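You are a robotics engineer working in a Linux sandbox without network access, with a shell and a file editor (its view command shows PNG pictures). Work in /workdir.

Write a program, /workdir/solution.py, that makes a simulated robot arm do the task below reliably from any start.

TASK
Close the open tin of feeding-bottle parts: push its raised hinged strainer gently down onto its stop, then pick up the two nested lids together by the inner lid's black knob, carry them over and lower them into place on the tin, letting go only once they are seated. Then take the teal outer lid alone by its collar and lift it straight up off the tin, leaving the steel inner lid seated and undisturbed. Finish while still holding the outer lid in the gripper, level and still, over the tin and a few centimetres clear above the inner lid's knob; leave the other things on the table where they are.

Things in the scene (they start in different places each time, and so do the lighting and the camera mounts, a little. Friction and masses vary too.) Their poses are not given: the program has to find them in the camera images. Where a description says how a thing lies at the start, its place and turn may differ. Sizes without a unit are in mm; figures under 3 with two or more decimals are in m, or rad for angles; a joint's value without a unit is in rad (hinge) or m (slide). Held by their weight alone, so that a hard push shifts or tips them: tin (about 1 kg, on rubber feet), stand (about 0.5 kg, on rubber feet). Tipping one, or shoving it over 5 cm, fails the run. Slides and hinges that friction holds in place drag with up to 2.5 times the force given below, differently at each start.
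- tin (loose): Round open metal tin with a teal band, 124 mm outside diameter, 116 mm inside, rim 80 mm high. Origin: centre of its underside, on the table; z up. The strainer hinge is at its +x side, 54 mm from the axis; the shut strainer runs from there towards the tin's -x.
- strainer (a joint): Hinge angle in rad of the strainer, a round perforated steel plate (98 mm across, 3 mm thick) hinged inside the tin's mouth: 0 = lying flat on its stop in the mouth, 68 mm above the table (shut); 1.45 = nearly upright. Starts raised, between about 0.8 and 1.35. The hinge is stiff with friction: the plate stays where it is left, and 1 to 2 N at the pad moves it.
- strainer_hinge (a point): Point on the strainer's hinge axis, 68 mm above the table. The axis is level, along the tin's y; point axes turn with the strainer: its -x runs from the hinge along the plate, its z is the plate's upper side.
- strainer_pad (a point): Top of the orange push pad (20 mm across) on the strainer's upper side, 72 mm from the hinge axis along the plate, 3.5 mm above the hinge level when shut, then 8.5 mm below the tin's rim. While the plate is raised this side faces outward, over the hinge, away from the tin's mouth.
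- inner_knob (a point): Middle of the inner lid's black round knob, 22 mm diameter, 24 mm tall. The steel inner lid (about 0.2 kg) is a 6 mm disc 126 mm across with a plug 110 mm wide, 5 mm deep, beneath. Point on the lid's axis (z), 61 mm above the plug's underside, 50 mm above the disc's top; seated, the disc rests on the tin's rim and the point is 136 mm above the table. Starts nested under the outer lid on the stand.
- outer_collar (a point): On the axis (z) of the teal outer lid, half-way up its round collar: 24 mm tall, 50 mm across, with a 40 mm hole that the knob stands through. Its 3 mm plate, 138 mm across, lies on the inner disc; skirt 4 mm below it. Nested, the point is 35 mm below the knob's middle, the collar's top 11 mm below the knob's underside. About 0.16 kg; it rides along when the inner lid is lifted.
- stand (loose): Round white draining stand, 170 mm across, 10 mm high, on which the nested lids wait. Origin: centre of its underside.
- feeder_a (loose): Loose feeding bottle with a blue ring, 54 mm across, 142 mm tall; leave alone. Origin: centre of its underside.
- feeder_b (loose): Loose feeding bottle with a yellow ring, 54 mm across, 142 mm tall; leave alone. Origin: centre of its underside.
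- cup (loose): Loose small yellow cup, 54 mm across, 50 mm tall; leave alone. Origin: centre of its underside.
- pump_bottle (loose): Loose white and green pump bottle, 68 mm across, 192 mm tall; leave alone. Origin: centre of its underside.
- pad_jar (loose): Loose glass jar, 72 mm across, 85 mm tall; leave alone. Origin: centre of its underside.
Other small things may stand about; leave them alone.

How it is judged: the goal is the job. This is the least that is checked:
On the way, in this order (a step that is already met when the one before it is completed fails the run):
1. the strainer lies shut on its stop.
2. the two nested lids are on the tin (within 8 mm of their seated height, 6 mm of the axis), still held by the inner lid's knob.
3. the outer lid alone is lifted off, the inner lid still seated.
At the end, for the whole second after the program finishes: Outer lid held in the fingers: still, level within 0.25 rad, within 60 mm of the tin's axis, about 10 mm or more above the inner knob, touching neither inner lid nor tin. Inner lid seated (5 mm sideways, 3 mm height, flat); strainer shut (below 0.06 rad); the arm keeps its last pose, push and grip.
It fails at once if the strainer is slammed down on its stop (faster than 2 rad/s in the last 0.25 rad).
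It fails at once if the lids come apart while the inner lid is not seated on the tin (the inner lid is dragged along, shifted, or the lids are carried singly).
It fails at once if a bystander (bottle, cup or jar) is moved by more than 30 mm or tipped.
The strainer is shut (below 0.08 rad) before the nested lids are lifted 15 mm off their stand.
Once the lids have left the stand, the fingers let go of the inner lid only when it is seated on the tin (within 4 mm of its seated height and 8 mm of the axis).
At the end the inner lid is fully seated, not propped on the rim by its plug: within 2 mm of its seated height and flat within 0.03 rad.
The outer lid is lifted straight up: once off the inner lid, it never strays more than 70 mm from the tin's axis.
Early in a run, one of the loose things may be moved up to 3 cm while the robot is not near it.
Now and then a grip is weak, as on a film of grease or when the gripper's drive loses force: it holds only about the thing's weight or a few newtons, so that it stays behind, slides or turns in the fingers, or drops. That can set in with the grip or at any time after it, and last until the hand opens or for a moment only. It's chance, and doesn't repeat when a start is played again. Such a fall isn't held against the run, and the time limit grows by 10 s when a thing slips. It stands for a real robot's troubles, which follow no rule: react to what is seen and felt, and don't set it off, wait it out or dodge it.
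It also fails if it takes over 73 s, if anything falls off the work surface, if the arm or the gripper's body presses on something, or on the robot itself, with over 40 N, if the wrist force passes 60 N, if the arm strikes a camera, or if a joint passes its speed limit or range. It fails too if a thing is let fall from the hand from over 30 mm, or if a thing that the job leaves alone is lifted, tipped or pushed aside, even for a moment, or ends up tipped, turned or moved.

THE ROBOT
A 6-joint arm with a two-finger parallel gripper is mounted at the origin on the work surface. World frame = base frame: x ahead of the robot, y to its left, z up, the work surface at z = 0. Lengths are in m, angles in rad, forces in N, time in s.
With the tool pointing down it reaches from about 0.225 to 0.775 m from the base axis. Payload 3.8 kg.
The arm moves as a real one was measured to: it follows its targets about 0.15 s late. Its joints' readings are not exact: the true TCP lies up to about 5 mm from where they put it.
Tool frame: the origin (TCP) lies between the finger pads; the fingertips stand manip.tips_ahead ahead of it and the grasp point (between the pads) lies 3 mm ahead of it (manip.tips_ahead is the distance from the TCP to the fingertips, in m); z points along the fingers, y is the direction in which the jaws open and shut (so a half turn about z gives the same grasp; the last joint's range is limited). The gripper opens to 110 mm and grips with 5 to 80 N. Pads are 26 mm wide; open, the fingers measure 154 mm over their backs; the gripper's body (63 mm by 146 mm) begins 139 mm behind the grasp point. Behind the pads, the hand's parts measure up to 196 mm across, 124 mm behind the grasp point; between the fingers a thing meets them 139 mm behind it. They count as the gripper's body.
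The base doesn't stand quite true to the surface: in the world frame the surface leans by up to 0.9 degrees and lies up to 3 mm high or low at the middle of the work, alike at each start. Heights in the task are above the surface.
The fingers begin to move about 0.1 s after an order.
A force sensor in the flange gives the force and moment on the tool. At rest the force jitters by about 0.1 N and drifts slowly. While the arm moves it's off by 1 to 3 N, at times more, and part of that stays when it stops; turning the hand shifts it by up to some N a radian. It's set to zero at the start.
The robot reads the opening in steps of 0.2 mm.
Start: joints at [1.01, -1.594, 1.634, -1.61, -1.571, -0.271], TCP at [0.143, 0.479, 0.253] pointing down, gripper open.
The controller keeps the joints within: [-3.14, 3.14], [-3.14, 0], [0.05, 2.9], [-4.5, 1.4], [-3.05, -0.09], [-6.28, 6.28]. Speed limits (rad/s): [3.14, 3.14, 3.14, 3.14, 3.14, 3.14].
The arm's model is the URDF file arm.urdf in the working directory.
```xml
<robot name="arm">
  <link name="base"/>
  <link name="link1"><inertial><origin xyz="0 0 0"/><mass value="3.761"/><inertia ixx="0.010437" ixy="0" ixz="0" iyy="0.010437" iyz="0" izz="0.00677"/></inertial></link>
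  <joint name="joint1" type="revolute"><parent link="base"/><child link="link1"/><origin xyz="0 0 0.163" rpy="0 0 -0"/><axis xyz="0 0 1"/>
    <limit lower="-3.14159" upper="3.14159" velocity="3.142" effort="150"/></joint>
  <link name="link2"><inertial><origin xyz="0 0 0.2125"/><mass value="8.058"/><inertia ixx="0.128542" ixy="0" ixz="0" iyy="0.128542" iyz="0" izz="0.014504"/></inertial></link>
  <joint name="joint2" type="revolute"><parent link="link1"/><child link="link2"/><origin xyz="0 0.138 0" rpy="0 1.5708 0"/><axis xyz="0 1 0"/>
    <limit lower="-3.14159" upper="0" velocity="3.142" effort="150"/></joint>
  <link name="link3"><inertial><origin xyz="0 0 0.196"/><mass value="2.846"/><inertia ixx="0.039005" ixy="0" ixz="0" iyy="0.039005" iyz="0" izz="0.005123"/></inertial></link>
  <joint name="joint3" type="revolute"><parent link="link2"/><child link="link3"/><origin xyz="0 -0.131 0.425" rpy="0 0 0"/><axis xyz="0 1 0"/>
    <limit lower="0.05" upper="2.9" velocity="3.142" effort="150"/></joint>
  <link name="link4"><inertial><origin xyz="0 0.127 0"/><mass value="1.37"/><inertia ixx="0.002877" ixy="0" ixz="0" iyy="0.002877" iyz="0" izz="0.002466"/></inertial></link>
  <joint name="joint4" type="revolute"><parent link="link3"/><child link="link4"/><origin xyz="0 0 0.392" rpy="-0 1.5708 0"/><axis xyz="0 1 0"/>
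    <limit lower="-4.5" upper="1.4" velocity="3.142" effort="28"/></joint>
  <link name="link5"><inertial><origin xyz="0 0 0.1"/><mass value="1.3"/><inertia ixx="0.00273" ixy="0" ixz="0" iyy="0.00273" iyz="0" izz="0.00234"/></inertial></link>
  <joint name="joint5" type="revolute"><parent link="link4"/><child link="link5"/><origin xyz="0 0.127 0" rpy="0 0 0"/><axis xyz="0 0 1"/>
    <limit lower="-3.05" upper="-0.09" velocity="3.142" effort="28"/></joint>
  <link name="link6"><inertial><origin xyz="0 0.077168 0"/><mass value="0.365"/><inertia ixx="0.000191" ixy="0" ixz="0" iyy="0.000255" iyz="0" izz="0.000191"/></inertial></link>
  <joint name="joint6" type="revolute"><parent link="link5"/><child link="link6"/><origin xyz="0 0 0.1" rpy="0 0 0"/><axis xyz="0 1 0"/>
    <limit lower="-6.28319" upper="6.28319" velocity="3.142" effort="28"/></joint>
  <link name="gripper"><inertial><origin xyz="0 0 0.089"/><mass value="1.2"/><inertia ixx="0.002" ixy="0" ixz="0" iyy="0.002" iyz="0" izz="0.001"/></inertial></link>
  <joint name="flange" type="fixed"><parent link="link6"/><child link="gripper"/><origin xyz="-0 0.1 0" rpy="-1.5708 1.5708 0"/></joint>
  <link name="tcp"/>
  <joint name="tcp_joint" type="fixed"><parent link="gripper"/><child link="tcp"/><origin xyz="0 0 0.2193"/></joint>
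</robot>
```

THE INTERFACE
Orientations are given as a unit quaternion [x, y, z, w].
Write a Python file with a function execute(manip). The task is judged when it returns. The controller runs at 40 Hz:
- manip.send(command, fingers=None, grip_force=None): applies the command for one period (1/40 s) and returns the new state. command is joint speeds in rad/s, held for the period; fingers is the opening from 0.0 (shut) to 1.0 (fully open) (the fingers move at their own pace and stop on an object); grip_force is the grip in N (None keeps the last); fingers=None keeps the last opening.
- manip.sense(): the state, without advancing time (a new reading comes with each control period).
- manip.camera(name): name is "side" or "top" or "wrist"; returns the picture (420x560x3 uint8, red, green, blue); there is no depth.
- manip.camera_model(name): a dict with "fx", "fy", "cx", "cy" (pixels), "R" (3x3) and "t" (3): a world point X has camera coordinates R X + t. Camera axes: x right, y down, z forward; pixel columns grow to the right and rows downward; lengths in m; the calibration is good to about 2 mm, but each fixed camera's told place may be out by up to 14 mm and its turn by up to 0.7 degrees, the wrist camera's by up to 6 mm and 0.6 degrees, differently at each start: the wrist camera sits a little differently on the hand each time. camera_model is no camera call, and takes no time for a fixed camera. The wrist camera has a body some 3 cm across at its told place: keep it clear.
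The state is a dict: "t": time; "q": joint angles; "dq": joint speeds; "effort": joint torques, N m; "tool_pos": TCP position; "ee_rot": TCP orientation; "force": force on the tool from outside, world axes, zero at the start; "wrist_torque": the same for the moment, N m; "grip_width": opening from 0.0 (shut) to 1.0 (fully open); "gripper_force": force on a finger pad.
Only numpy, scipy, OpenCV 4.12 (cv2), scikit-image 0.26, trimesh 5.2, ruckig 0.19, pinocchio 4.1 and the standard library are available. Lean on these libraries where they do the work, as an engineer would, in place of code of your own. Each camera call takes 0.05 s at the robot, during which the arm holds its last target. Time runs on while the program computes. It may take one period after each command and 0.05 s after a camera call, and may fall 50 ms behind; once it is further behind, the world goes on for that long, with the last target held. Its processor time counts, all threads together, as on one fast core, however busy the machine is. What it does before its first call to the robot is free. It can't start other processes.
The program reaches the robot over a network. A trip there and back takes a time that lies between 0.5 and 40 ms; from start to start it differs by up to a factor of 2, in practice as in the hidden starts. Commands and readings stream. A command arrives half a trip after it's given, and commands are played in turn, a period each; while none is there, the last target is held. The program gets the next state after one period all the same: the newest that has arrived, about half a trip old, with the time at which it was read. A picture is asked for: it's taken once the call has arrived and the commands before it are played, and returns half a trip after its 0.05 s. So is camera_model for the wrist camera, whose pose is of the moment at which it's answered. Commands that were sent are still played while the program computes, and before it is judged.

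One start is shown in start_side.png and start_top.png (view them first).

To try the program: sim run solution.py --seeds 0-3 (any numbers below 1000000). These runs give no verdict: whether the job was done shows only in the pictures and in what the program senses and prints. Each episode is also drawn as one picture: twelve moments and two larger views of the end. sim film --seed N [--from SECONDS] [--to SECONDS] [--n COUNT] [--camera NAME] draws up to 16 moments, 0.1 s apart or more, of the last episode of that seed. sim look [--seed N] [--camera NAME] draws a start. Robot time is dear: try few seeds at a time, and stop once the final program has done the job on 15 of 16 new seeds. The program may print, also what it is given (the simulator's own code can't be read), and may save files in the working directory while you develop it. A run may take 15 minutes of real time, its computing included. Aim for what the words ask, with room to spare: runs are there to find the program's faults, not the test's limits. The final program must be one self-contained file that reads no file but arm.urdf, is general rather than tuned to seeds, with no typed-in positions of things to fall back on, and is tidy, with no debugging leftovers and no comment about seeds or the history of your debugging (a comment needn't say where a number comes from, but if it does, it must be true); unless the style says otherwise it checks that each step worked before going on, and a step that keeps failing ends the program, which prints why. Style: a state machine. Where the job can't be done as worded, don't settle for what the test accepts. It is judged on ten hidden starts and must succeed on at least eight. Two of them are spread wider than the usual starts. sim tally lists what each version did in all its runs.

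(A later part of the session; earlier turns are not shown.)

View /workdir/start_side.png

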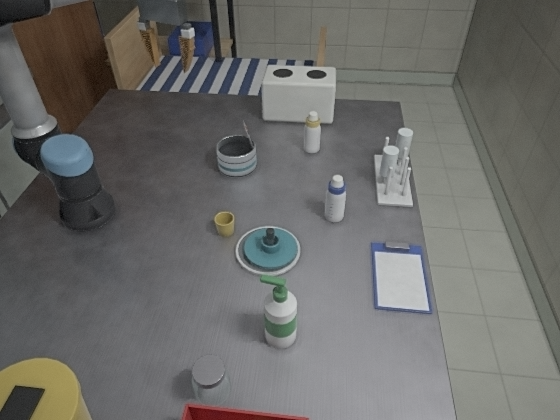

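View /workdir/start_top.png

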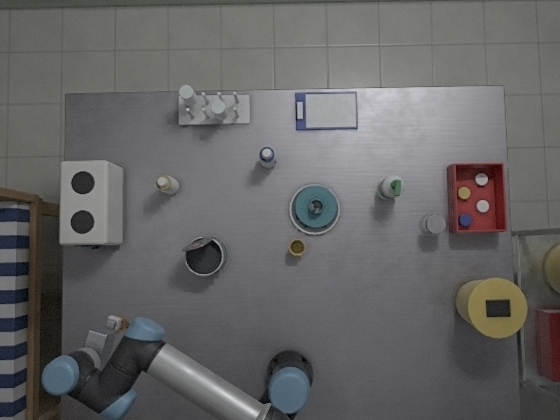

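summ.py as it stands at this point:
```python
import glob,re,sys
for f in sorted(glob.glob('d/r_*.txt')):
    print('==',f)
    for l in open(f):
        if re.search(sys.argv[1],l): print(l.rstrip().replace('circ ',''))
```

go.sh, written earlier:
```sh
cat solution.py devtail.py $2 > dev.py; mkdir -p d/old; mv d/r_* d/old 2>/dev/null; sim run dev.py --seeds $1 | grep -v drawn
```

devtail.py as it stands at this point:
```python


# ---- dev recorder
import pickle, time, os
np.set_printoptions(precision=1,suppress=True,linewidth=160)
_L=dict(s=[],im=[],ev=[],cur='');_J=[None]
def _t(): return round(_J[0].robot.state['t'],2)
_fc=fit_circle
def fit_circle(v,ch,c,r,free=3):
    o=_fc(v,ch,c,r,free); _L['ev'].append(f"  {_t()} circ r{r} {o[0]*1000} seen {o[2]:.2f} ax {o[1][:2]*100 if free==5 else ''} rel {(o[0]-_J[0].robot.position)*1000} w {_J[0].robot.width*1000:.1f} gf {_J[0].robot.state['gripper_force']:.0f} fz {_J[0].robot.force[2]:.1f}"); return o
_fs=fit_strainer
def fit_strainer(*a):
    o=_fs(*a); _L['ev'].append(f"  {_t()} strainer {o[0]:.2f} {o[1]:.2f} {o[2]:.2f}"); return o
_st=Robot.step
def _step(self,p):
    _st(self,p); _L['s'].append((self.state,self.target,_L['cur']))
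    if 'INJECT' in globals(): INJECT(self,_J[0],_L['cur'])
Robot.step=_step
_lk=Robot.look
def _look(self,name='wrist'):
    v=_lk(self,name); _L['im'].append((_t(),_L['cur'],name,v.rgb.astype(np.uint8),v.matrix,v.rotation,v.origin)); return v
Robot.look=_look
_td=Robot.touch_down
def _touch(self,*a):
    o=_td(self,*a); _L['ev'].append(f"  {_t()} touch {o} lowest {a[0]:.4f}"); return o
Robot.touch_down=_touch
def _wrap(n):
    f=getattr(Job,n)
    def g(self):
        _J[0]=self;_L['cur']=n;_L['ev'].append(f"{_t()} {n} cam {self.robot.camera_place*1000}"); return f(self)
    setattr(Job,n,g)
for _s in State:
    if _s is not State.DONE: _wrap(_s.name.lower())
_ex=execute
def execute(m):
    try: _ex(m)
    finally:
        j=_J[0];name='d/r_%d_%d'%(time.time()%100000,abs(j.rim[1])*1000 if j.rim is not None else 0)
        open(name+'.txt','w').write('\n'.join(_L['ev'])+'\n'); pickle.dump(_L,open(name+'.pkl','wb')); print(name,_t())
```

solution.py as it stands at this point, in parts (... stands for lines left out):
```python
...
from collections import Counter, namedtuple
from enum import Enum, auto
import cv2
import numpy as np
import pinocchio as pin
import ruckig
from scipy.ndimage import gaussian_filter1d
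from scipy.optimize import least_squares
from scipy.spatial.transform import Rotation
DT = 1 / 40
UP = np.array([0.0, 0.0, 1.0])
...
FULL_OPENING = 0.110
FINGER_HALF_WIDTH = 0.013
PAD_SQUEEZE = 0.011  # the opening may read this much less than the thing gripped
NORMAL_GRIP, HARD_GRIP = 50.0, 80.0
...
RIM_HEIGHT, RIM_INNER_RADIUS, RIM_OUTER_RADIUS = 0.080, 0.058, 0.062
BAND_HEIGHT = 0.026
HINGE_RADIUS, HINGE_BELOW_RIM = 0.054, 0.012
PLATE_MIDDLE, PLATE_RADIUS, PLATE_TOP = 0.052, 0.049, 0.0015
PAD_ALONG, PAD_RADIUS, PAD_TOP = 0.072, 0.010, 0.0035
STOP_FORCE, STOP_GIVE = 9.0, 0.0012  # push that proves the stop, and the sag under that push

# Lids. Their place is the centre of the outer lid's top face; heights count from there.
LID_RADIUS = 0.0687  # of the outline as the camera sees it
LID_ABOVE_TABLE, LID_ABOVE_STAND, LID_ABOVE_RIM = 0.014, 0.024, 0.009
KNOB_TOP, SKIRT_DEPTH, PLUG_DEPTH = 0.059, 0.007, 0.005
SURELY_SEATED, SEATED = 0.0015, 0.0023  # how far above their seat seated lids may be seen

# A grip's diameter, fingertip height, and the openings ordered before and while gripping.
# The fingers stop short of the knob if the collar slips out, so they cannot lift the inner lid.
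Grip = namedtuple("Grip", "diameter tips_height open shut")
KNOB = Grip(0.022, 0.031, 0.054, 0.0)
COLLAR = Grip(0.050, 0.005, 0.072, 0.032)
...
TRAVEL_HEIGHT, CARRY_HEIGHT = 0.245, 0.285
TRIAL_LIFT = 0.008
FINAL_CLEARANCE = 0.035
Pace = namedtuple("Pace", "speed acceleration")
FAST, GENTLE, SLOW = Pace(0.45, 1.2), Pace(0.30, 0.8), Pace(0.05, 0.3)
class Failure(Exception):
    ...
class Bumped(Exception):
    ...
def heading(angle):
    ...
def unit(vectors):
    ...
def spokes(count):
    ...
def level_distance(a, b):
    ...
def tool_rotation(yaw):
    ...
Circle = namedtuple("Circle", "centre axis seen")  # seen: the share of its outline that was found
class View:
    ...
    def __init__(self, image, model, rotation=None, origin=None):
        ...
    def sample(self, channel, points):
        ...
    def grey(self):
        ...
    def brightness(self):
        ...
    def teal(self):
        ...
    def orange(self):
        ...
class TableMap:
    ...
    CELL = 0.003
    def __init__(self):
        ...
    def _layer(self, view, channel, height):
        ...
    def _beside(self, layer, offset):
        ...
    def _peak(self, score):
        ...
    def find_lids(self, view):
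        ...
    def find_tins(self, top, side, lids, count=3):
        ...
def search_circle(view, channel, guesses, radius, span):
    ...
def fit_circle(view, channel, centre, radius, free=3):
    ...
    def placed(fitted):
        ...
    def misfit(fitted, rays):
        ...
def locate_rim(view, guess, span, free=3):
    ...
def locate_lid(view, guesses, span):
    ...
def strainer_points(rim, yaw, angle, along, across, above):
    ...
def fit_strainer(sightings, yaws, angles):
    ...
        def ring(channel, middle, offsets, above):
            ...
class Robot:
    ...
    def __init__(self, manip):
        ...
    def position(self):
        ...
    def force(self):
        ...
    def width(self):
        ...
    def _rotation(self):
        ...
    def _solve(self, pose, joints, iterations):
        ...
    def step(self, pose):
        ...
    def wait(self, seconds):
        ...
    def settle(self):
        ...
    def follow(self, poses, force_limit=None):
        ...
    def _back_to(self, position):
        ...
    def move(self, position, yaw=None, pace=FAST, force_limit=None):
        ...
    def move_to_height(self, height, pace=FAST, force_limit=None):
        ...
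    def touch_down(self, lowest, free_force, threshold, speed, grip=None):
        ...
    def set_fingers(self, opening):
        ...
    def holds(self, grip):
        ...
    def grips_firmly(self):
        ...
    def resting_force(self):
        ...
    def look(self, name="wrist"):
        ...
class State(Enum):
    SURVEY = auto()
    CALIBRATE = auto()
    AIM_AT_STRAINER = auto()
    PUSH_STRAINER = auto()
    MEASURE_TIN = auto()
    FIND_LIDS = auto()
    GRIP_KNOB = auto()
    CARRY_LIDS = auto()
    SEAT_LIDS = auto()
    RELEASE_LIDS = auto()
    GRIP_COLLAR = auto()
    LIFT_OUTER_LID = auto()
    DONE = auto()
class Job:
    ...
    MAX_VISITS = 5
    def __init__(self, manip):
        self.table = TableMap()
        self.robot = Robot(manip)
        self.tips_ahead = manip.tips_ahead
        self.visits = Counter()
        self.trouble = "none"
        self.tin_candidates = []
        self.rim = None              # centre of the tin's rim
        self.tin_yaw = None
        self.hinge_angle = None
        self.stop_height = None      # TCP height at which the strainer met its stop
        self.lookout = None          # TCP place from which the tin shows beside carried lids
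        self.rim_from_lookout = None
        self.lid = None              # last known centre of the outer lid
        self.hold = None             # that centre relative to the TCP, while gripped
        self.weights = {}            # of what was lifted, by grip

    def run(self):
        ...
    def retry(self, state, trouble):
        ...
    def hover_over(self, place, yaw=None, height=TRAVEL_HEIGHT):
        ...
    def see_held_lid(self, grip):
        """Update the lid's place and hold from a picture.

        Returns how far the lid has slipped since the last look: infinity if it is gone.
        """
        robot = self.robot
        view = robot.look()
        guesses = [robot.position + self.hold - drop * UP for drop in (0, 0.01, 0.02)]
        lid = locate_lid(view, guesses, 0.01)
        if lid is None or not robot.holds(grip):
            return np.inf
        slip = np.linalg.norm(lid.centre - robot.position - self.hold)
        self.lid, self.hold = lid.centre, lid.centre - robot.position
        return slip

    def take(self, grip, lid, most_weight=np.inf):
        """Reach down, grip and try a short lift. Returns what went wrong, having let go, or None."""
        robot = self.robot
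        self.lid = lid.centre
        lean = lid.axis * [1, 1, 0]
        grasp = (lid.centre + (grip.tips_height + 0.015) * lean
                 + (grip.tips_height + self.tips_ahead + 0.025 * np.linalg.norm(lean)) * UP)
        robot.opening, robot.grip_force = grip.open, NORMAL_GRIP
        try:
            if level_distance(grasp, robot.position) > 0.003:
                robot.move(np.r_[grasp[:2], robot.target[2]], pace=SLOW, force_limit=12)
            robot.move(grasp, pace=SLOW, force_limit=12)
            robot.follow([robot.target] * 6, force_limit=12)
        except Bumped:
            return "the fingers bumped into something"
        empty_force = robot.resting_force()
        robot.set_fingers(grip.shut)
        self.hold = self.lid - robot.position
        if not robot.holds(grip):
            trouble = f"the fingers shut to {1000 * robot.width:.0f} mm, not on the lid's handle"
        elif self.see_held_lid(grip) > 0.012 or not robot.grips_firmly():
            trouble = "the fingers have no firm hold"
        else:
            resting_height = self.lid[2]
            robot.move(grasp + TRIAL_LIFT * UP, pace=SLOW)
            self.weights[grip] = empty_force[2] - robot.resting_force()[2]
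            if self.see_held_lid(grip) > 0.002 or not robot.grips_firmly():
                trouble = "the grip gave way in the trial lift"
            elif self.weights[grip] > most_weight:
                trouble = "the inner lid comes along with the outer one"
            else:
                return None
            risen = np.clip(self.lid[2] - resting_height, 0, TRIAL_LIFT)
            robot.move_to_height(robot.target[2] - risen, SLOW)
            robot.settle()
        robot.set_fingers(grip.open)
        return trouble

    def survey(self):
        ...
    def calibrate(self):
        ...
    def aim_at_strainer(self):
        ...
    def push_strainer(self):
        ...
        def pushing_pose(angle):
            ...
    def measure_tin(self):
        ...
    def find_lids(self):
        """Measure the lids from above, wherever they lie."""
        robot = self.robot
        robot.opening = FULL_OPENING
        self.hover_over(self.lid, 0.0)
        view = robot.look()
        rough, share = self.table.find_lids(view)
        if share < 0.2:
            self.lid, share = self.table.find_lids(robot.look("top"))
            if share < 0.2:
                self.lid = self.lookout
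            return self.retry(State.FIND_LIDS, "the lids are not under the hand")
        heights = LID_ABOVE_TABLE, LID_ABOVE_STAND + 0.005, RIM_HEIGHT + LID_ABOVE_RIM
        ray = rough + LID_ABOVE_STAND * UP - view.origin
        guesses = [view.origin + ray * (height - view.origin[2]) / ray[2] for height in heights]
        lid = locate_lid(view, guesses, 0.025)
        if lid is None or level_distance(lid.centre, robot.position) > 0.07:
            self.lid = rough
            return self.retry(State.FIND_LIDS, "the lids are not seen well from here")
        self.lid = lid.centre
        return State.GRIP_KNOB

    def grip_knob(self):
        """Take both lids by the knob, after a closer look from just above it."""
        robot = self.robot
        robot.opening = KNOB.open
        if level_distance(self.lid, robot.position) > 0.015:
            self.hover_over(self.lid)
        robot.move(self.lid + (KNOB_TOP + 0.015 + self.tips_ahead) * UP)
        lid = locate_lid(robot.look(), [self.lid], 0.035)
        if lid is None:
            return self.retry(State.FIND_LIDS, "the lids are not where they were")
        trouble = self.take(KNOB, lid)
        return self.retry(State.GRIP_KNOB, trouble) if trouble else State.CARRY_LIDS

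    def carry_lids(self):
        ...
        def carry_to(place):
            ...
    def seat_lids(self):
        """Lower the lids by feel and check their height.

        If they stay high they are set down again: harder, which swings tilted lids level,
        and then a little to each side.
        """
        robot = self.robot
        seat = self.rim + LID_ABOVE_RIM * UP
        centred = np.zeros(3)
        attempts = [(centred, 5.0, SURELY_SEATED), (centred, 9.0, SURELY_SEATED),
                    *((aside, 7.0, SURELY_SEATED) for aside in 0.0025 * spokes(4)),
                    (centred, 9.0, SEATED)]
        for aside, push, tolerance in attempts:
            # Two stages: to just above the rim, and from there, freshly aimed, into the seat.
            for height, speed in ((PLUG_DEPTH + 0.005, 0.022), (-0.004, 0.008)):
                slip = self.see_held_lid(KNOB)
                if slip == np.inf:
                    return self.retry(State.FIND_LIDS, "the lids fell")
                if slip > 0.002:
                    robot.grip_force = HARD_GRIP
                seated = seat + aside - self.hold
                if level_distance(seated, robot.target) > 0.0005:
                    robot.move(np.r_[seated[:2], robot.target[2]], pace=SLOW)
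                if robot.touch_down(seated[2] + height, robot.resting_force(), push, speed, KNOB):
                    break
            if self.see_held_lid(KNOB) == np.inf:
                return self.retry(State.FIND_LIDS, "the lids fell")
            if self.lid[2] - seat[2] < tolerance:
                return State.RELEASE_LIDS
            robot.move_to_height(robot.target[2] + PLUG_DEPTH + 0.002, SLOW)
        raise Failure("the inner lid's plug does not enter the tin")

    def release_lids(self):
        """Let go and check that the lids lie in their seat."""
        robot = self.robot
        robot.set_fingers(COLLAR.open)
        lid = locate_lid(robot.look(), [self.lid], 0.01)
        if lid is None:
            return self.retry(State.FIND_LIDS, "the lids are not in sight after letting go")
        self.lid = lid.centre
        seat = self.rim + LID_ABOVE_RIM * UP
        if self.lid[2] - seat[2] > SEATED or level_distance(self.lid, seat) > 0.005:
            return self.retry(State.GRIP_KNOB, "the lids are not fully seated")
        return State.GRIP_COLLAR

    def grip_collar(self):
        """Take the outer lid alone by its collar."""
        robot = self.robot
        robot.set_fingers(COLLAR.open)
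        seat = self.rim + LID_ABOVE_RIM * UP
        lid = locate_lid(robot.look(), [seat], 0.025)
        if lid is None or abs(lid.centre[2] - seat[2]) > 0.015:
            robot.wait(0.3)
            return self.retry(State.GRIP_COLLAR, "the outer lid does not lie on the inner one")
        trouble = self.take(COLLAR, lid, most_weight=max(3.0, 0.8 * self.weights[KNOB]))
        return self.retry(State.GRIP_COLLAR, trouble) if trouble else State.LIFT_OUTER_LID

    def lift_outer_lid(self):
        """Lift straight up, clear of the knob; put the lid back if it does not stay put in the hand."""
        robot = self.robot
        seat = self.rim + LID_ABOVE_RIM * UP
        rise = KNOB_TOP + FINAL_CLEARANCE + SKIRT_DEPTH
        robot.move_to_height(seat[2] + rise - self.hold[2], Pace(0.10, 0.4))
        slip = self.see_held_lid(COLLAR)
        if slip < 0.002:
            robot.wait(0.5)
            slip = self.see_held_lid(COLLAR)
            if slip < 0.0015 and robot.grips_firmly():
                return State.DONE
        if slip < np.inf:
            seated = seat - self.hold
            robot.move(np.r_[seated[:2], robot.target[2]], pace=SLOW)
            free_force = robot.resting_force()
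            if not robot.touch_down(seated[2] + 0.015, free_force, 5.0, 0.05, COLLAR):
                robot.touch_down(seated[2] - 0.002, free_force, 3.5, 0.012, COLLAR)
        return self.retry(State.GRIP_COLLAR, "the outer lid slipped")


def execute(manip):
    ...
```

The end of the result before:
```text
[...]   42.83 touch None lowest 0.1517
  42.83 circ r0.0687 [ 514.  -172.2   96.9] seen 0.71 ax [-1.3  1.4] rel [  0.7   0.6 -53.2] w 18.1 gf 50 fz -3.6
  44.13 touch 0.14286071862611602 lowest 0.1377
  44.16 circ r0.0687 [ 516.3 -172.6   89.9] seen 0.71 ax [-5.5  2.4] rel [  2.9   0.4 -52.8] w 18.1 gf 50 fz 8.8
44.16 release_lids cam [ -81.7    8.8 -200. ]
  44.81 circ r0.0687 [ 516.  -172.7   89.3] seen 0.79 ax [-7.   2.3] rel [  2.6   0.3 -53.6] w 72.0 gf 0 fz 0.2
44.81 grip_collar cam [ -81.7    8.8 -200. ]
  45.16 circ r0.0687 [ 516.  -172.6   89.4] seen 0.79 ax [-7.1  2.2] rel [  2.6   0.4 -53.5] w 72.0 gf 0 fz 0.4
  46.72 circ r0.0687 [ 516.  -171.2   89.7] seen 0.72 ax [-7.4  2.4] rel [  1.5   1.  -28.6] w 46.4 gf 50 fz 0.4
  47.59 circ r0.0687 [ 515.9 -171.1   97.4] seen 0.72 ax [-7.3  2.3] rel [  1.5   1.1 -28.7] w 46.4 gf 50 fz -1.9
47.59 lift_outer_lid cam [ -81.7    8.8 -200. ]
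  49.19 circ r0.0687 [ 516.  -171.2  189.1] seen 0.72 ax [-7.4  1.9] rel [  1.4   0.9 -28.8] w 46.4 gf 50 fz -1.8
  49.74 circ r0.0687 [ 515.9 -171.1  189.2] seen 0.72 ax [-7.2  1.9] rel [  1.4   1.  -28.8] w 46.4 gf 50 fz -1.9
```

```bash
cd /workdir; grep -A3 measure_tin d/r_*.txt;  python3 - <<'E'
s=open('solution.py').read()
def rep(a,b,n=1):
    global s
    assert s.count(a)==n,(a,s.count(a))
    s=s.replace(a,b)
def between(a,b,new):
    global s
    i=s.index(a);j=s.index(b,i);s=s[:i]+new+s[j:]
rep("SURELY_SEATED, SEATED = 0.0015, 0.0023  # how far above their seat seated lids may be seen",
    "# Gap under the lids that still counts as seated; propped on the plug they gape PLUG_DEPTH or more.\nSURELY_SEATED, SEATED = 0.0029, 0.0036")
rep("""        self.hold = None  ""","""        self.lid_axis = None
        self.level_axis = None       # how that axis is seen when the lids lie flat
        self.hold = None  """)
rep("""        self.lid, self.hold = lid.centre, lid.centre - robot.position
        return slip
""","""        self.lid, self.lid_axis, self.hold = lid.centre, lid.axis, lid.centre - robot.position
        return slip

    @property
    def seat(self):
        return self.rim + LID_ABOVE_RIM * UP

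    def gap(self):
        \"\"\"The widest gap between the lids, as last seen, and the tin's rim.\"\"\"
        tilt = np.linalg.norm(self.lid_axis - self.level_axis)
        return self.lid[2] - self.seat[2] + RIM_OUTER_RADIUS * tilt
""")
rep("""        trouble = self.take(KNOB, lid)
""","""        if self.level_axis is None:
            self.level_axis = lid.axis
        trouble = self.take(KNOB, lid)
""")
rep("        seat = self.rim + LID_ABOVE_RIM * UP\n","",4)
rep("seated = seat + aside","seated = self.seat + aside")
rep("if self.lid[2] - seat[2] < tolerance:","if self.gap() < tolerance:")
rep("""        self.lid = lid.centre
        if self.lid[2] - seat[2] > SEATED or level_distance(self.lid, seat) > 0.005:""","""        self.lid, self.lid_axis = lid.centre, lid.axis
        if self.gap() > SEATED or level_distance(self.lid, self.seat) > 0.01:""")
rep("""not fully seated")
""","""not fully seated")
        self.rim[:2] = self.lid[:2]
""")
rep("[seat], 0.025)","[self.seat], 0.025)")
rep("lid.centre[2] - seat[2]","lid.centre[2] - self.seat[2]")
rep("robot.move_to_height(seat[2] + rise","robot.move_to_height(self.seat[2] + rise")
rep("seated = seat - self.hold","seated = self.seat - self.hold")
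rep("""Lower the lids by feel and check their height.

        If they stay high they""","""Lower the lids by feel and check that no gap is left.

        If one is, they""")
open('solution.py','w').write(s)
d=open('devtail.py').read()
d=d.replace("def _wrap(n):","_g=Job.gap\ndef _gap(self):\n    o=_g(self);_L['ev'].append(f'  GAP {o*1000:.1f} dz {(self.lid[2]-self.seat[2])*1000:.1f}');return o\nJob.gap=_gap\ndef _wrap(n):")
open('devtail.py','w').write(d)
E
bash go.sh 11 inj3.py; grep GAP d/r_*.txt; bash go.sh 20-25; python3 summ.py 'GAP|find_lids|strainer -?\d'
```

```text
15.42 measure_tin cam [ -81.7    8.8 -199.6]
  17.52 circ r0.058 [ 509.5 -172.3   79.1] seen 0.81 ax [-2.6  2.1] rel [ -0.2   1.4 -60.3] w 72.0 gf 0 fz -0.4
  19.57 circ r0.058 [ 513.3 -172.8   80.9] seen 0.96 ax  rel [   3.8 -190.4 -204.1] w 110.1 gf 0 fz 0.1
  19.57 strainer -1.17 0.02 0.95
seed 11: ran (56.19 s, 0.21 s of it while the program computed)
  peaks (forces smoothed over 0.04 s; joint_speed as a share of its limit): {'wrist_N': 11.8, 'joint_speed': 0.54}
  printed:
    inject seat 31.76 [ 508.5 -172.4  169.7]
    32.2 s: the lids fell; going to FIND_LIDS
    Done: the outer lid is held above the closed tin.
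    d/r_24336_169 54.78
1 run
  GAP 3.0 dz 1.8
  GAP 3.3 dz 1.6
  GAP 3.0 dz 2.3
  GAP 2.8 dz 2.0
  GAP 3.4 dz 1.0
seed 20: ran (39.33 s, 0.18 s of it while the program computed)
  peaks (forces smoothed over 0.04 s; joint_speed as a share of its limit): {'wrist_N': 11.93, 'joint_speed': 0.54}
  printed:
    Done: the outer lid is held above the closed tin.
    d/r_24436_208 37.98
seed 21: ran (40.34 s, 0.13 s of it while the program computed)
  peaks (forces smoothed over 0.04 s; joint_speed as a share of its limit): {'wrist_N': 12.06, 'joint_speed': 0.54}
  printed:
    Done: the outer lid is held above the closed tin.
    d/r_24441_268 38.99
seed 22: ran (39.17 s, 0.14 s of it while the program computed)
  peaks (forces smoothed over 0.04 s; joint_speed as a share of its limit): {'wrist_N': 12.55, 'joint_speed': 0.54}
  printed:
    Done: the outer lid is held above the closed tin.
    d/r_24426_158 37.81
seed 23: ran (37.85 s, 0.13 s of it while the program computed)
  peaks (forces smoothed over 0.04 s; joint_speed as a share of its limit): {'wrist_N': 10.49, 'joint_speed': 0.53}
  printed:
    Done: the outer lid is held above the closed tin.
    d/r_24441_254 36.5
seed 24: ran (37.04 s, 0.12 s of it while the program computed)
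  peaks (forces smoothed over 0.04 s; joint_speed as a share of its limit): {'wrist_N': 12.05, 'joint_speed': 0.53}
  printed:
    Done: the outer lid is held above the closed tin.
    d/r_24542_131 35.69
seed 25: ran (40.6 s, 0.09 s of it while the program computed)
  peaks (forces smoothed over 0.04 s; joint_speed as a share of its limit): {'wrist_N': 12.71, 'joint_speed': 0.55}
  printed:
    Done: the outer lid is held above the closed tin.
    d/r_24534_223 39.25
6 run
== d/r_24426_158.txt
  8.08 strainer 0.38 1.00 0.87
  9.13 strainer 0.43 1.00 0.89
  18.71 strainer 0.37 0.00 0.98
18.71 find_lids cam [ -78.1    5.9 -199.8]
  GAP -0.9 dz -1.3
  GAP -1.1 dz -1.5
== d/r_24436_208.txt
  6.59 strainer 0.06 1.20 0.79
  7.92 strainer 0.06 1.22 0.89
  18.19 strainer 0.12 0.00 0.96
18.19 find_lids cam [ -77.7    4.5 -196.1]
  GAP -0.0 dz -1.0
  GAP -0.3 dz -1.0
== d/r_24441_254.txt
  4.94 strainer -0.90 1.08 0.72
  5.44 strainer -0.93 1.08 0.82
  16.27 strainer -0.90 0.00 0.94
16.27 find_lids cam [ -79.5    6.5 -193.3]
  GAP -1.1 dz -1.4
  GAP -1.4 dz -1.4
== d/r_24441_268.txt
  6.59 strainer -0.98 0.88 0.71
  8.52 strainer -0.96 0.88 0.75
  18.72 strainer -0.93 0.00 0.88
18.72 find_lids cam [ -74.3    6.4 -196.2]
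  GAP -1.1 dz -1.7
  GAP -1.4 dz -1.6
== d/r_24534_223.txt
  7.8 strainer -0.34 1.08 0.76
  8.85 strainer -0.29 1.10 0.79
  18.81 strainer -0.26 0.00 0.93
18.81 find_lids cam [ -78.8   -0.2 -197.7]
  GAP -0.9 dz -1.0
  GAP -0.8 dz -1.0
== d/r_24542_131.txt
  5.11 strainer 0.06 0.80 0.78
  6.51 strainer -0.04 0.78 0.80
  15.29 strainer 0.02 0.00 0.90
15.29 find_lids cam [ -71.5   -0.  -200.2]
  GAP -0.8 dz -1.2
  GAP -1.0 dz -1.1
```

```bash
cd /workdir; sed -i 's/LID_RADIUS = 0.0687/LID_RADIUS = 0.0683/; s/SEATED = 0.0029, 0.0036/SEATED = 0.0026, 0.0033/' solution.py; bash go.sh 11 inj3.py; grep GAP d/r_*.txt; tail -3 d/r_*.txt; cat solution.py | sed -n '/^class State/,$p'
```

```text
seed 11: ran (63.6 s, 0.15 s of it while the program computed)
  peaks (forces smoothed over 0.04 s; joint_speed as a share of its limit): {'wrist_N': 11.42, 'joint_speed': 0.54}
  printed:
    26.0 s: the grip gave way in the trial lift; going to GRIP_KNOB
    inject seat 35.96 [ 508.4 -172.   169.8]
    36.4 s: the lids fell; going to FIND_LIDS
    Done: the outer lid is held above the closed tin.
    d/r_24810_172 62.19
1 run
  GAP 4.9 dz 2.8
  GAP 4.7 dz 2.6
  GAP 4.8 dz 3.7
  GAP 4.8 dz 3.1
  GAP 1.1 dz -0.1
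  GAP 0.8 dz -0.0
  61.63 circ r0.0683 [ 511.5 -171.4  189.2] seen 0.73 ax [-1.3  1.4] rel [  0.2   1.1 -27.6] w 44.0 gf 50 fz -1.6
  62.19 circ r0.0683 [ 511.5 -171.6  188.7] seen 0.73 ax  rel [  0.3   0.9 -28.1] w 44.0 gf 50 fz -1.7
  62.19 circ r0.0683 [ 511.5 -171.4  189.1] seen 0.72 ax [-1.2  1.1] rel [  0.3   1.  -27.6] w 44.0 gf 50 fz -1.7
class State(Enum):
    SURVEY = auto()
    CALIBRATE = auto()
    AIM_AT_STRAINER = auto()
    PUSH_STRAINER = auto()
    MEASURE_TIN = auto()
    FIND_LIDS = auto()
    GRIP_KNOB = auto()
    CARRY_LIDS = auto()
    SEAT_LIDS = auto()
    RELEASE_LIDS = auto()
    GRIP_COLLAR = auto()
    LIFT_OUTER_LID = auto()
    DONE = auto()


class Job:
    """The state machine: each state's method acts, checks the result and names the next state."""

    MAX_VISITS = 5

    def __init__(self, manip):
        self.table = TableMap()
        self.robot = Robot(manip)
        self.tips_ahead = manip.tips_ahead
        self.visits = Counter()
        self.trouble = "none"
        self.tin_candidates = []
        self.rim = None              # centre of the tin's rim
        self.tin_yaw = None
        self.hinge_angle = None
        self.stop_height = None      # TCP height at which the strainer met its stop
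        self.lookout = None          # TCP place from which the tin shows beside carried lids
        self.rim_from_lookout = None
        self.lid = None              # last known centre of the outer lid
        self.lid_axis = None
        self.level_axis = None       # how that axis is seen when the lids lie flat
        self.hold = None             # that centre relative to the TCP, while gripped
        self.weights = {}            # of what was lifted, by grip

    def run(self):
        state = State.SURVEY
        while state is not State.DONE:
            self.visits[state] += 1
            if self.visits[state] > self.MAX_VISITS:
                raise Failure(f"{state.name} keeps failing; last trouble: {self.trouble}")
            state = getattr(self, state.name.lower())()

    def retry(self, state, trouble):
        self.trouble = trouble
        print(f"{self.robot.state['t']:.1f} s: {trouble}; going to {state.name}")
        return state

    def hover_over(self, place, yaw=None, height=TRAVEL_HEIGHT):
        """Rise clear of everything, then move above a place."""
        if self.robot.target[2] < height - 0.015:
            self.robot.move_to_height(height)
        self.robot.move(np.r_[place[:2], height], yaw)

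    def see_held_lid(self, grip):
        """Update the lid's place and hold from a picture.

        Returns how far the lid has slipped since the last look: infinity if it is gone.
        """
        robot = self.robot
        view = robot.look()
        guesses = [robot.position + self.hold - drop * UP for drop in (0, 0.01, 0.02)]
        lid = locate_lid(view, guesses, 0.01)
        if lid is None or not robot.holds(grip):
            return np.inf
        slip = np.linalg.norm(lid.centre - robot.position - self.hold)
        self.lid, self.lid_axis, self.hold = lid.centre, lid.axis, lid.centre - robot.position
        return slip

    @property
    def seat(self):
        return self.rim + LID_ABOVE_RIM * UP

    def gap(self):
        """The widest gap between the lids, as last seen, and the tin's rim."""
        tilt = np.linalg.norm(self.lid_axis - self.level_axis)
        return self.lid[2] - self.seat[2] + RIM_OUTER_RADIUS * tilt

    def take(self, grip, lid, most_weight=np.inf):
        """Reach down, grip and try a short lift. Returns what went wrong, having let go, or None."""
        robot = self.robot
        self.lid = lid.centre
        lean = lid.axis * [1, 1, 0]
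        grasp = (lid.centre + (grip.tips_height + 0.015) * lean
                 + (grip.tips_height + self.tips_ahead + 0.025 * np.linalg.norm(lean)) * UP)
        robot.opening, robot.grip_force = grip.open, NORMAL_GRIP
        try:
            if level_distance(grasp, robot.position) > 0.003:
                robot.move(np.r_[grasp[:2], robot.target[2]], pace=SLOW, force_limit=12)
            robot.move(grasp, pace=SLOW, force_limit=12)
            robot.follow([robot.target] * 6, force_limit=12)
        except Bumped:
            return "the fingers bumped into something"
        empty_force = robot.resting_force()
        robot.set_fingers(grip.shut)
        self.hold = self.lid - robot.position
        if not robot.holds(grip):
            trouble = f"the fingers shut to {1000 * robot.width:.0f} mm, not on the lid's handle"
        elif self.see_held_lid(grip) > 0.012 or not robot.grips_firmly():
            trouble = "the fingers have no firm hold"
        else:
            resting_height = self.lid[2]
            robot.move(grasp + TRIAL_LIFT * UP, pace=SLOW)
            self.weights[grip] = empty_force[2] - robot.resting_force()[2]
            if self.see_held_lid(grip) > 0.002 or not robot.grips_firmly():
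                trouble = "the grip gave way in the trial lift"
            elif self.weights[grip] > most_weight:
                trouble = "the inner lid comes along with the outer one"
            else:
                return None
            risen = np.clip(self.lid[2] - resting_height, 0, TRIAL_LIFT)
            robot.move_to_height(robot.target[2] - risen, SLOW)
            robot.settle()
        robot.set_fingers(grip.open)
        return trouble

    def survey(self):
        """Find the rough places of the lids and the tin with the fixed cameras."""
        top, side = self.robot.look("top"), self.robot.look("side")
        self.lid, share = self.table.find_lids(top)
        if share < 0.2:
            return self.retry(State.SURVEY, "no teal lid in the top picture")
        self.tin_candidates = self.table.find_tins(top, side, self.lid)
        return State.CALIBRATE

    def calibrate(self):
        """Turn the hand over the tin: where the rim seems to wander gives the camera's offset.

        Pictures are taken until three in a row agree, as the tin may be moved meanwhile.
        """
        robot = self.robot
        if not self.tin_candidates:
            raise Failure("none of the likely places holds the tin")
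        place = self.tin_candidates.pop(0) + RIM_HEIGHT * UP
        sightings, yaws = [], []
        for yaw in (0.9, 0.0, -0.9) * 3:
            self.hover_over(place, yaw)
            view = robot.look()
            rim = locate_rim(view, place, 0.07)
            if rim is None:
                if yaw < 0 and not sightings:
                    break
                continue
            if level_distance(rim, place) > 0.012:
                place = rim
            sightings, yaws = sightings[-2:] + [(view, rim)], yaws[-2:] + [yaw]
            if len(set(yaws)) < 3:
                continue
            # Seen rim = true rim - tool rotation @ camera offset, in x and y.
            design = np.vstack([np.c_[np.eye(2), -tool_rotation(y)[:2, :2]] for y in yaws])
            seen = np.concatenate([rim[:2] for _, rim in sightings])
            solution = np.linalg.lstsq(design, seen)[0]
            if np.linalg.norm(design @ solution - seen) < 0.001:
                self.tin_yaw, self.hinge_angle, pad_match = fit_strainer(
                    sightings, np.arange(-np.pi, np.pi, 0.08), np.arange(0.6, 1.5, 0.04))
                if pad_match < 0.1:
                    break
                robot.camera_place[:2] += solution[2:]
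                self.rim = np.r_[solution[:2], np.mean([rim[2] for _, rim in sightings])]
                return State.AIM_AT_STRAINER
        return self.retry(State.CALIBRATE, "no tin with a raised strainer under the hand")

    def aim_at_strainer(self):
        """Face the strainer's upper side and measure how it stands."""
        robot = self.robot
        robot.opening = FULL_OPENING
        self.hover_over(self.rim, self.tin_yaw)
        view = robot.look()
        rim = locate_rim(view, self.rim, 0.04)
        if rim is None:
            return self.retry(State.AIM_AT_STRAINER, "the tin's rim is not in sight")
        yaw, angle, pad_match = fit_strainer(
            [(view, rim)], self.tin_yaw + np.arange(-0.6, 0.6, 0.025), np.arange(0, 1.5, 0.02))
        turned = abs(yaw - self.tin_yaw)
        self.rim, self.tin_yaw, self.hinge_angle = rim, yaw, angle
        if pad_match < 0.25 or turned > 0.45:
            return self.retry(State.AIM_AT_STRAINER, "the strainer's pad is not seen squarely")
        return State.PUSH_STRAINER

    def push_strainer(self):
        """Lead the pad along its arc with the edge of the shut fingertips, then feel the stop."""
        robot = self.robot
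        last_angle, turn_rate = 0.17, 0.5

        def pushing_pose(angle):
            # Creeping towards the hinge makes finger friction hold the tin down, not tip it.
            along = PAD_ALONG + 0.004 * angle
            edge = strainer_points(self.rim, self.tin_yaw, angle, along, 0.0, PAD_TOP)
            tcp = edge + FINGER_HALF_WIDTH * heading(self.tin_yaw) + self.tips_ahead * UP
            return np.r_[tcp, self.tin_yaw]

        first_angle = self.hinge_angle + 0.06 + 0.12 * np.cos(self.hinge_angle)
        start = pushing_pose(first_angle)
        robot.opening = 0.0
        self.hover_over(start, self.tin_yaw)
        robot.set_fingers(0.0)
        try:
            robot.move(start[:3], pace=Pace(0.12, 0.5), force_limit=12)
            free_force = robot.resting_force()
            periods = max(round((first_angle - last_angle) / turn_rate / DT), 2)
            robot.follow(map(pushing_pose, np.linspace(first_angle, last_angle, periods)), 15)
        except Bumped:
            return self.retry(State.AIM_AT_STRAINER, "the strainer did not give way")
        contact = robot.touch_down(pushing_pose(0.0)[2] - 0.015, free_force, STOP_FORCE, 0.008)
        if contact is None:
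            return self.retry(State.AIM_AT_STRAINER, "the strainer's stop was not felt")
        self.stop_height = contact + STOP_GIVE
        return State.MEASURE_TIN

    def measure_tin(self):
        """Measure the rim from where the hand will seat the lids, and check the strainer.

        Its angle shows only from aside, so the check ends at the lookout.
        """
        robot = self.robot
        height = LID_ABOVE_RIM + KNOB.tips_height + self.tips_ahead
        robot.move(self.rim + height * UP, pace=GENTLE)
        robot.opening = COLLAR.open
        robot.move(robot.target[:3], yaw=0.0)
        robot.set_fingers(COLLAR.open)
        view = robot.look()
        rim = locate_rim(view, self.rim, 0.025, free=5)
        if rim is None:
            return self.retry(State.AIM_AT_STRAINER, "the tin's rim is not in sight")
        self.rim = rim
        height_error = self.stop_height - self.tips_ahead - PAD_TOP + HINGE_BELOW_RIM - rim[2]
        if abs(height_error) > 0.011:
            return self.retry(State.AIM_AT_STRAINER, "the strainer stopped at the wrong height")
        robot.camera_place[2] -= height_error
        self.rim = rim + height_error * UP

        self.lookout = np.array([rim[0], rim[1] - np.copysign(0.19, rim[1]), CARRY_HEIGHT])
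        robot.move_to_height(TRAVEL_HEIGHT)
        robot.opening = FULL_OPENING
        robot.move(self.lookout)
        far_view = robot.look()
        self.rim_from_lookout = locate_rim(far_view, self.rim, 0.015)
        if self.rim_from_lookout is None:
            return self.retry(State.AIM_AT_STRAINER, "the tin's rim is not in sight from aside")
        _, angle, pad_match = fit_strainer(
            [(view, rim), (far_view, self.rim_from_lookout)],
            self.tin_yaw + np.arange(-0.3, 0.3, 0.03), np.arange(0, 0.8, 0.02))
        if pad_match < 0.25 or angle > 0.07:
            return self.retry(State.AIM_AT_STRAINER, "the strainer does not lie shut")
        return State.FIND_LIDS

    def find_lids(self):
        """Measure the lids from above, wherever they lie."""
        robot = self.robot
        robot.opening = FULL_OPENING
        self.hover_over(self.lid, 0.0)
        view = robot.look()
        rough, share = self.table.find_lids(view)
        if share < 0.2:
            self.lid, share = self.table.find_lids(robot.look("top"))
            if share < 0.2:
                self.lid = self.lookout
            return self.retry(State.FIND_LIDS, "the lids are not under the hand")
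        heights = LID_ABOVE_TABLE, LID_ABOVE_STAND + 0.005, RIM_HEIGHT + LID_ABOVE_RIM
        ray = rough + LID_ABOVE_STAND * UP - view.origin
        guesses = [view.origin + ray * (height - view.origin[2]) / ray[2] for height in heights]
        lid = locate_lid(view, guesses, 0.025)
        if lid is None or level_distance(lid.centre, robot.position) > 0.07:
            self.lid = rough
            return self.retry(State.FIND_LIDS, "the lids are not seen well from here")
        self.lid = lid.centre
        return State.GRIP_KNOB

    def grip_knob(self):
        """Take both lids by the knob, after a closer look from just above it."""
        robot = self.robot
        robot.opening = KNOB.open
        if level_distance(self.lid, robot.position) > 0.015:
            self.hover_over(self.lid)
        robot.move(self.lid + (KNOB_TOP + 0.015 + self.tips_ahead) * UP)
        lid = locate_lid(robot.look(), [self.lid], 0.035)
        if lid is None:
            return self.retry(State.FIND_LIDS, "the lids are not where they were")
        if self.level_axis is None:
            self.level_axis = lid.axis
        trouble = self.take(KNOB, lid)
        return self.retry(State.GRIP_KNOB, trouble) if trouble else State.CARRY_LIDS

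    def carry_lids(self):
        """Carry the lids over the tin, checking on the way that it has stayed in place."""
        robot = self.robot

        def carry_to(place):
            """Whether the lids arrived. If not, their place is taken to be half-way."""
            start = robot.position
            robot.move(place, pace=GENTLE)
            self.lid = (place if robot.holds(KNOB) else (start + place) / 2) + self.hold
            return robot.holds(KNOB)

        # High enough for the fingertips to clear the knob, should the lids have fallen on the tin.
        approach = (LID_ABOVE_RIM + KNOB_TOP + 0.018 + self.tips_ahead) * UP
        if level_distance(self.lid, self.rim) > 0.02:
            if not (carry_to(np.r_[robot.target[:2], CARRY_HEIGHT]) and carry_to(self.lookout)):
                return self.retry(State.FIND_LIDS, "the lids fell")
            rim = locate_rim(robot.look(), self.rim_from_lookout, 0.04, free=2)
            if rim is not None and level_distance(rim, self.rim_from_lookout) > 0.002:
                self.rim, self.rim_from_lookout = self.rim + rim - self.rim_from_lookout, rim
            if not carry_to(np.r_[self.rim[:2], CARRY_HEIGHT]):
                return self.retry(State.FIND_LIDS, "the lids fell")
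        if not carry_to(self.rim + approach):
            return self.retry(State.FIND_LIDS, "the lids fell")
        return State.SEAT_LIDS

    def seat_lids(self):
        """Lower the lids by feel and check that no gap is left.

        If one is, they are set down again: harder, which swings tilted lids level,
        and then a little to each side.
        """
        robot = self.robot
        centred = np.zeros(3)
        attempts = [(centred, 5.0, SURELY_SEATED), (centred, 9.0, SURELY_SEATED),
                    *((aside, 7.0, SURELY_SEATED) for aside in 0.0025 * spokes(4)),
                    (centred, 9.0, SEATED)]
        for aside, push, tolerance in attempts:
            # Two stages: to just above the rim, and from there, freshly aimed, into the seat.
            for height, speed in ((PLUG_DEPTH + 0.005, 0.022), (-0.004, 0.008)):
                slip = self.see_held_lid(KNOB)
                if slip == np.inf:
                    return self.retry(State.FIND_LIDS, "the lids fell")
                if slip > 0.002:
                    robot.grip_force = HARD_GRIP
                seated = self.seat + aside - self.hold
                if level_distance(seated, robot.target) > 0.0005:
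                    robot.move(np.r_[seated[:2], robot.target[2]], pace=SLOW)
                if robot.touch_down(seated[2] + height, robot.resting_force(), push, speed, KNOB):
                    break
            if self.see_held_lid(KNOB) == np.inf:
                return self.retry(State.FIND_LIDS, "the lids fell")
            if self.gap() < tolerance:
                return State.RELEASE_LIDS
            robot.move_to_height(robot.target[2] + PLUG_DEPTH + 0.002, SLOW)
        raise Failure("the inner lid's plug does not enter the tin")

    def release_lids(self):
        """Let go and check that the lids lie in their seat."""
        robot = self.robot
        robot.set_fingers(COLLAR.open)
        lid = locate_lid(robot.look(), [self.lid], 0.01)
        if lid is None:
            return self.retry(State.FIND_LIDS, "the lids are not in sight after letting go")
        self.lid, self.lid_axis = lid.centre, lid.axis
        if self.gap() > SEATED or level_distance(self.lid, self.seat) > 0.01:
            return self.retry(State.GRIP_KNOB, "the lids are not fully seated")
        self.rim[:2] = self.lid[:2]
        return State.GRIP_COLLAR

    def grip_collar(self):
        """Take the outer lid alone by its collar."""
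        robot = self.robot
        robot.set_fingers(COLLAR.open)
        lid = locate_lid(robot.look(), [self.seat], 0.025)
        if lid is None or abs(lid.centre[2] - self.seat[2]) > 0.015:
            robot.wait(0.3)
            return self.retry(State.GRIP_COLLAR, "the outer lid does not lie on the inner one")
        trouble = self.take(COLLAR, lid, most_weight=max(3.0, 0.8 * self.weights[KNOB]))
        return self.retry(State.GRIP_COLLAR, trouble) if trouble else State.LIFT_OUTER_LID

    def lift_outer_lid(self):
        """Lift straight up, clear of the knob; put the lid back if it does not stay put in the hand."""
        robot = self.robot
        rise = KNOB_TOP + FINAL_CLEARANCE + SKIRT_DEPTH
        robot.move_to_height(self.seat[2] + rise - self.hold[2], Pace(0.10, 0.4))
        slip = self.see_held_lid(COLLAR)
        if slip < 0.002:
            robot.wait(0.5)
            slip = self.see_held_lid(COLLAR)
            if slip < 0.0015 and robot.grips_firmly():
                return State.DONE
        if slip < np.inf:
            seated = self.seat - self.hold
            robot.move(np.r_[seated[:2], robot.target[2]], pace=SLOW)
            free_force = robot.resting_force()
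            if not robot.touch_down(seated[2] + 0.015, free_force, 5.0, 0.05, COLLAR):
                robot.touch_down(seated[2] - 0.002, free_force, 3.5, 0.012, COLLAR)
        return self.retry(State.GRIP_COLLAR, "the outer lid slipped")


def execute(manip):
    try:
        Job(manip).run()
    except Failure as failure:
        print(f"Stopped: {failure}")
    else:
        print("Done: the outer lid is held above the closed tin.")
```

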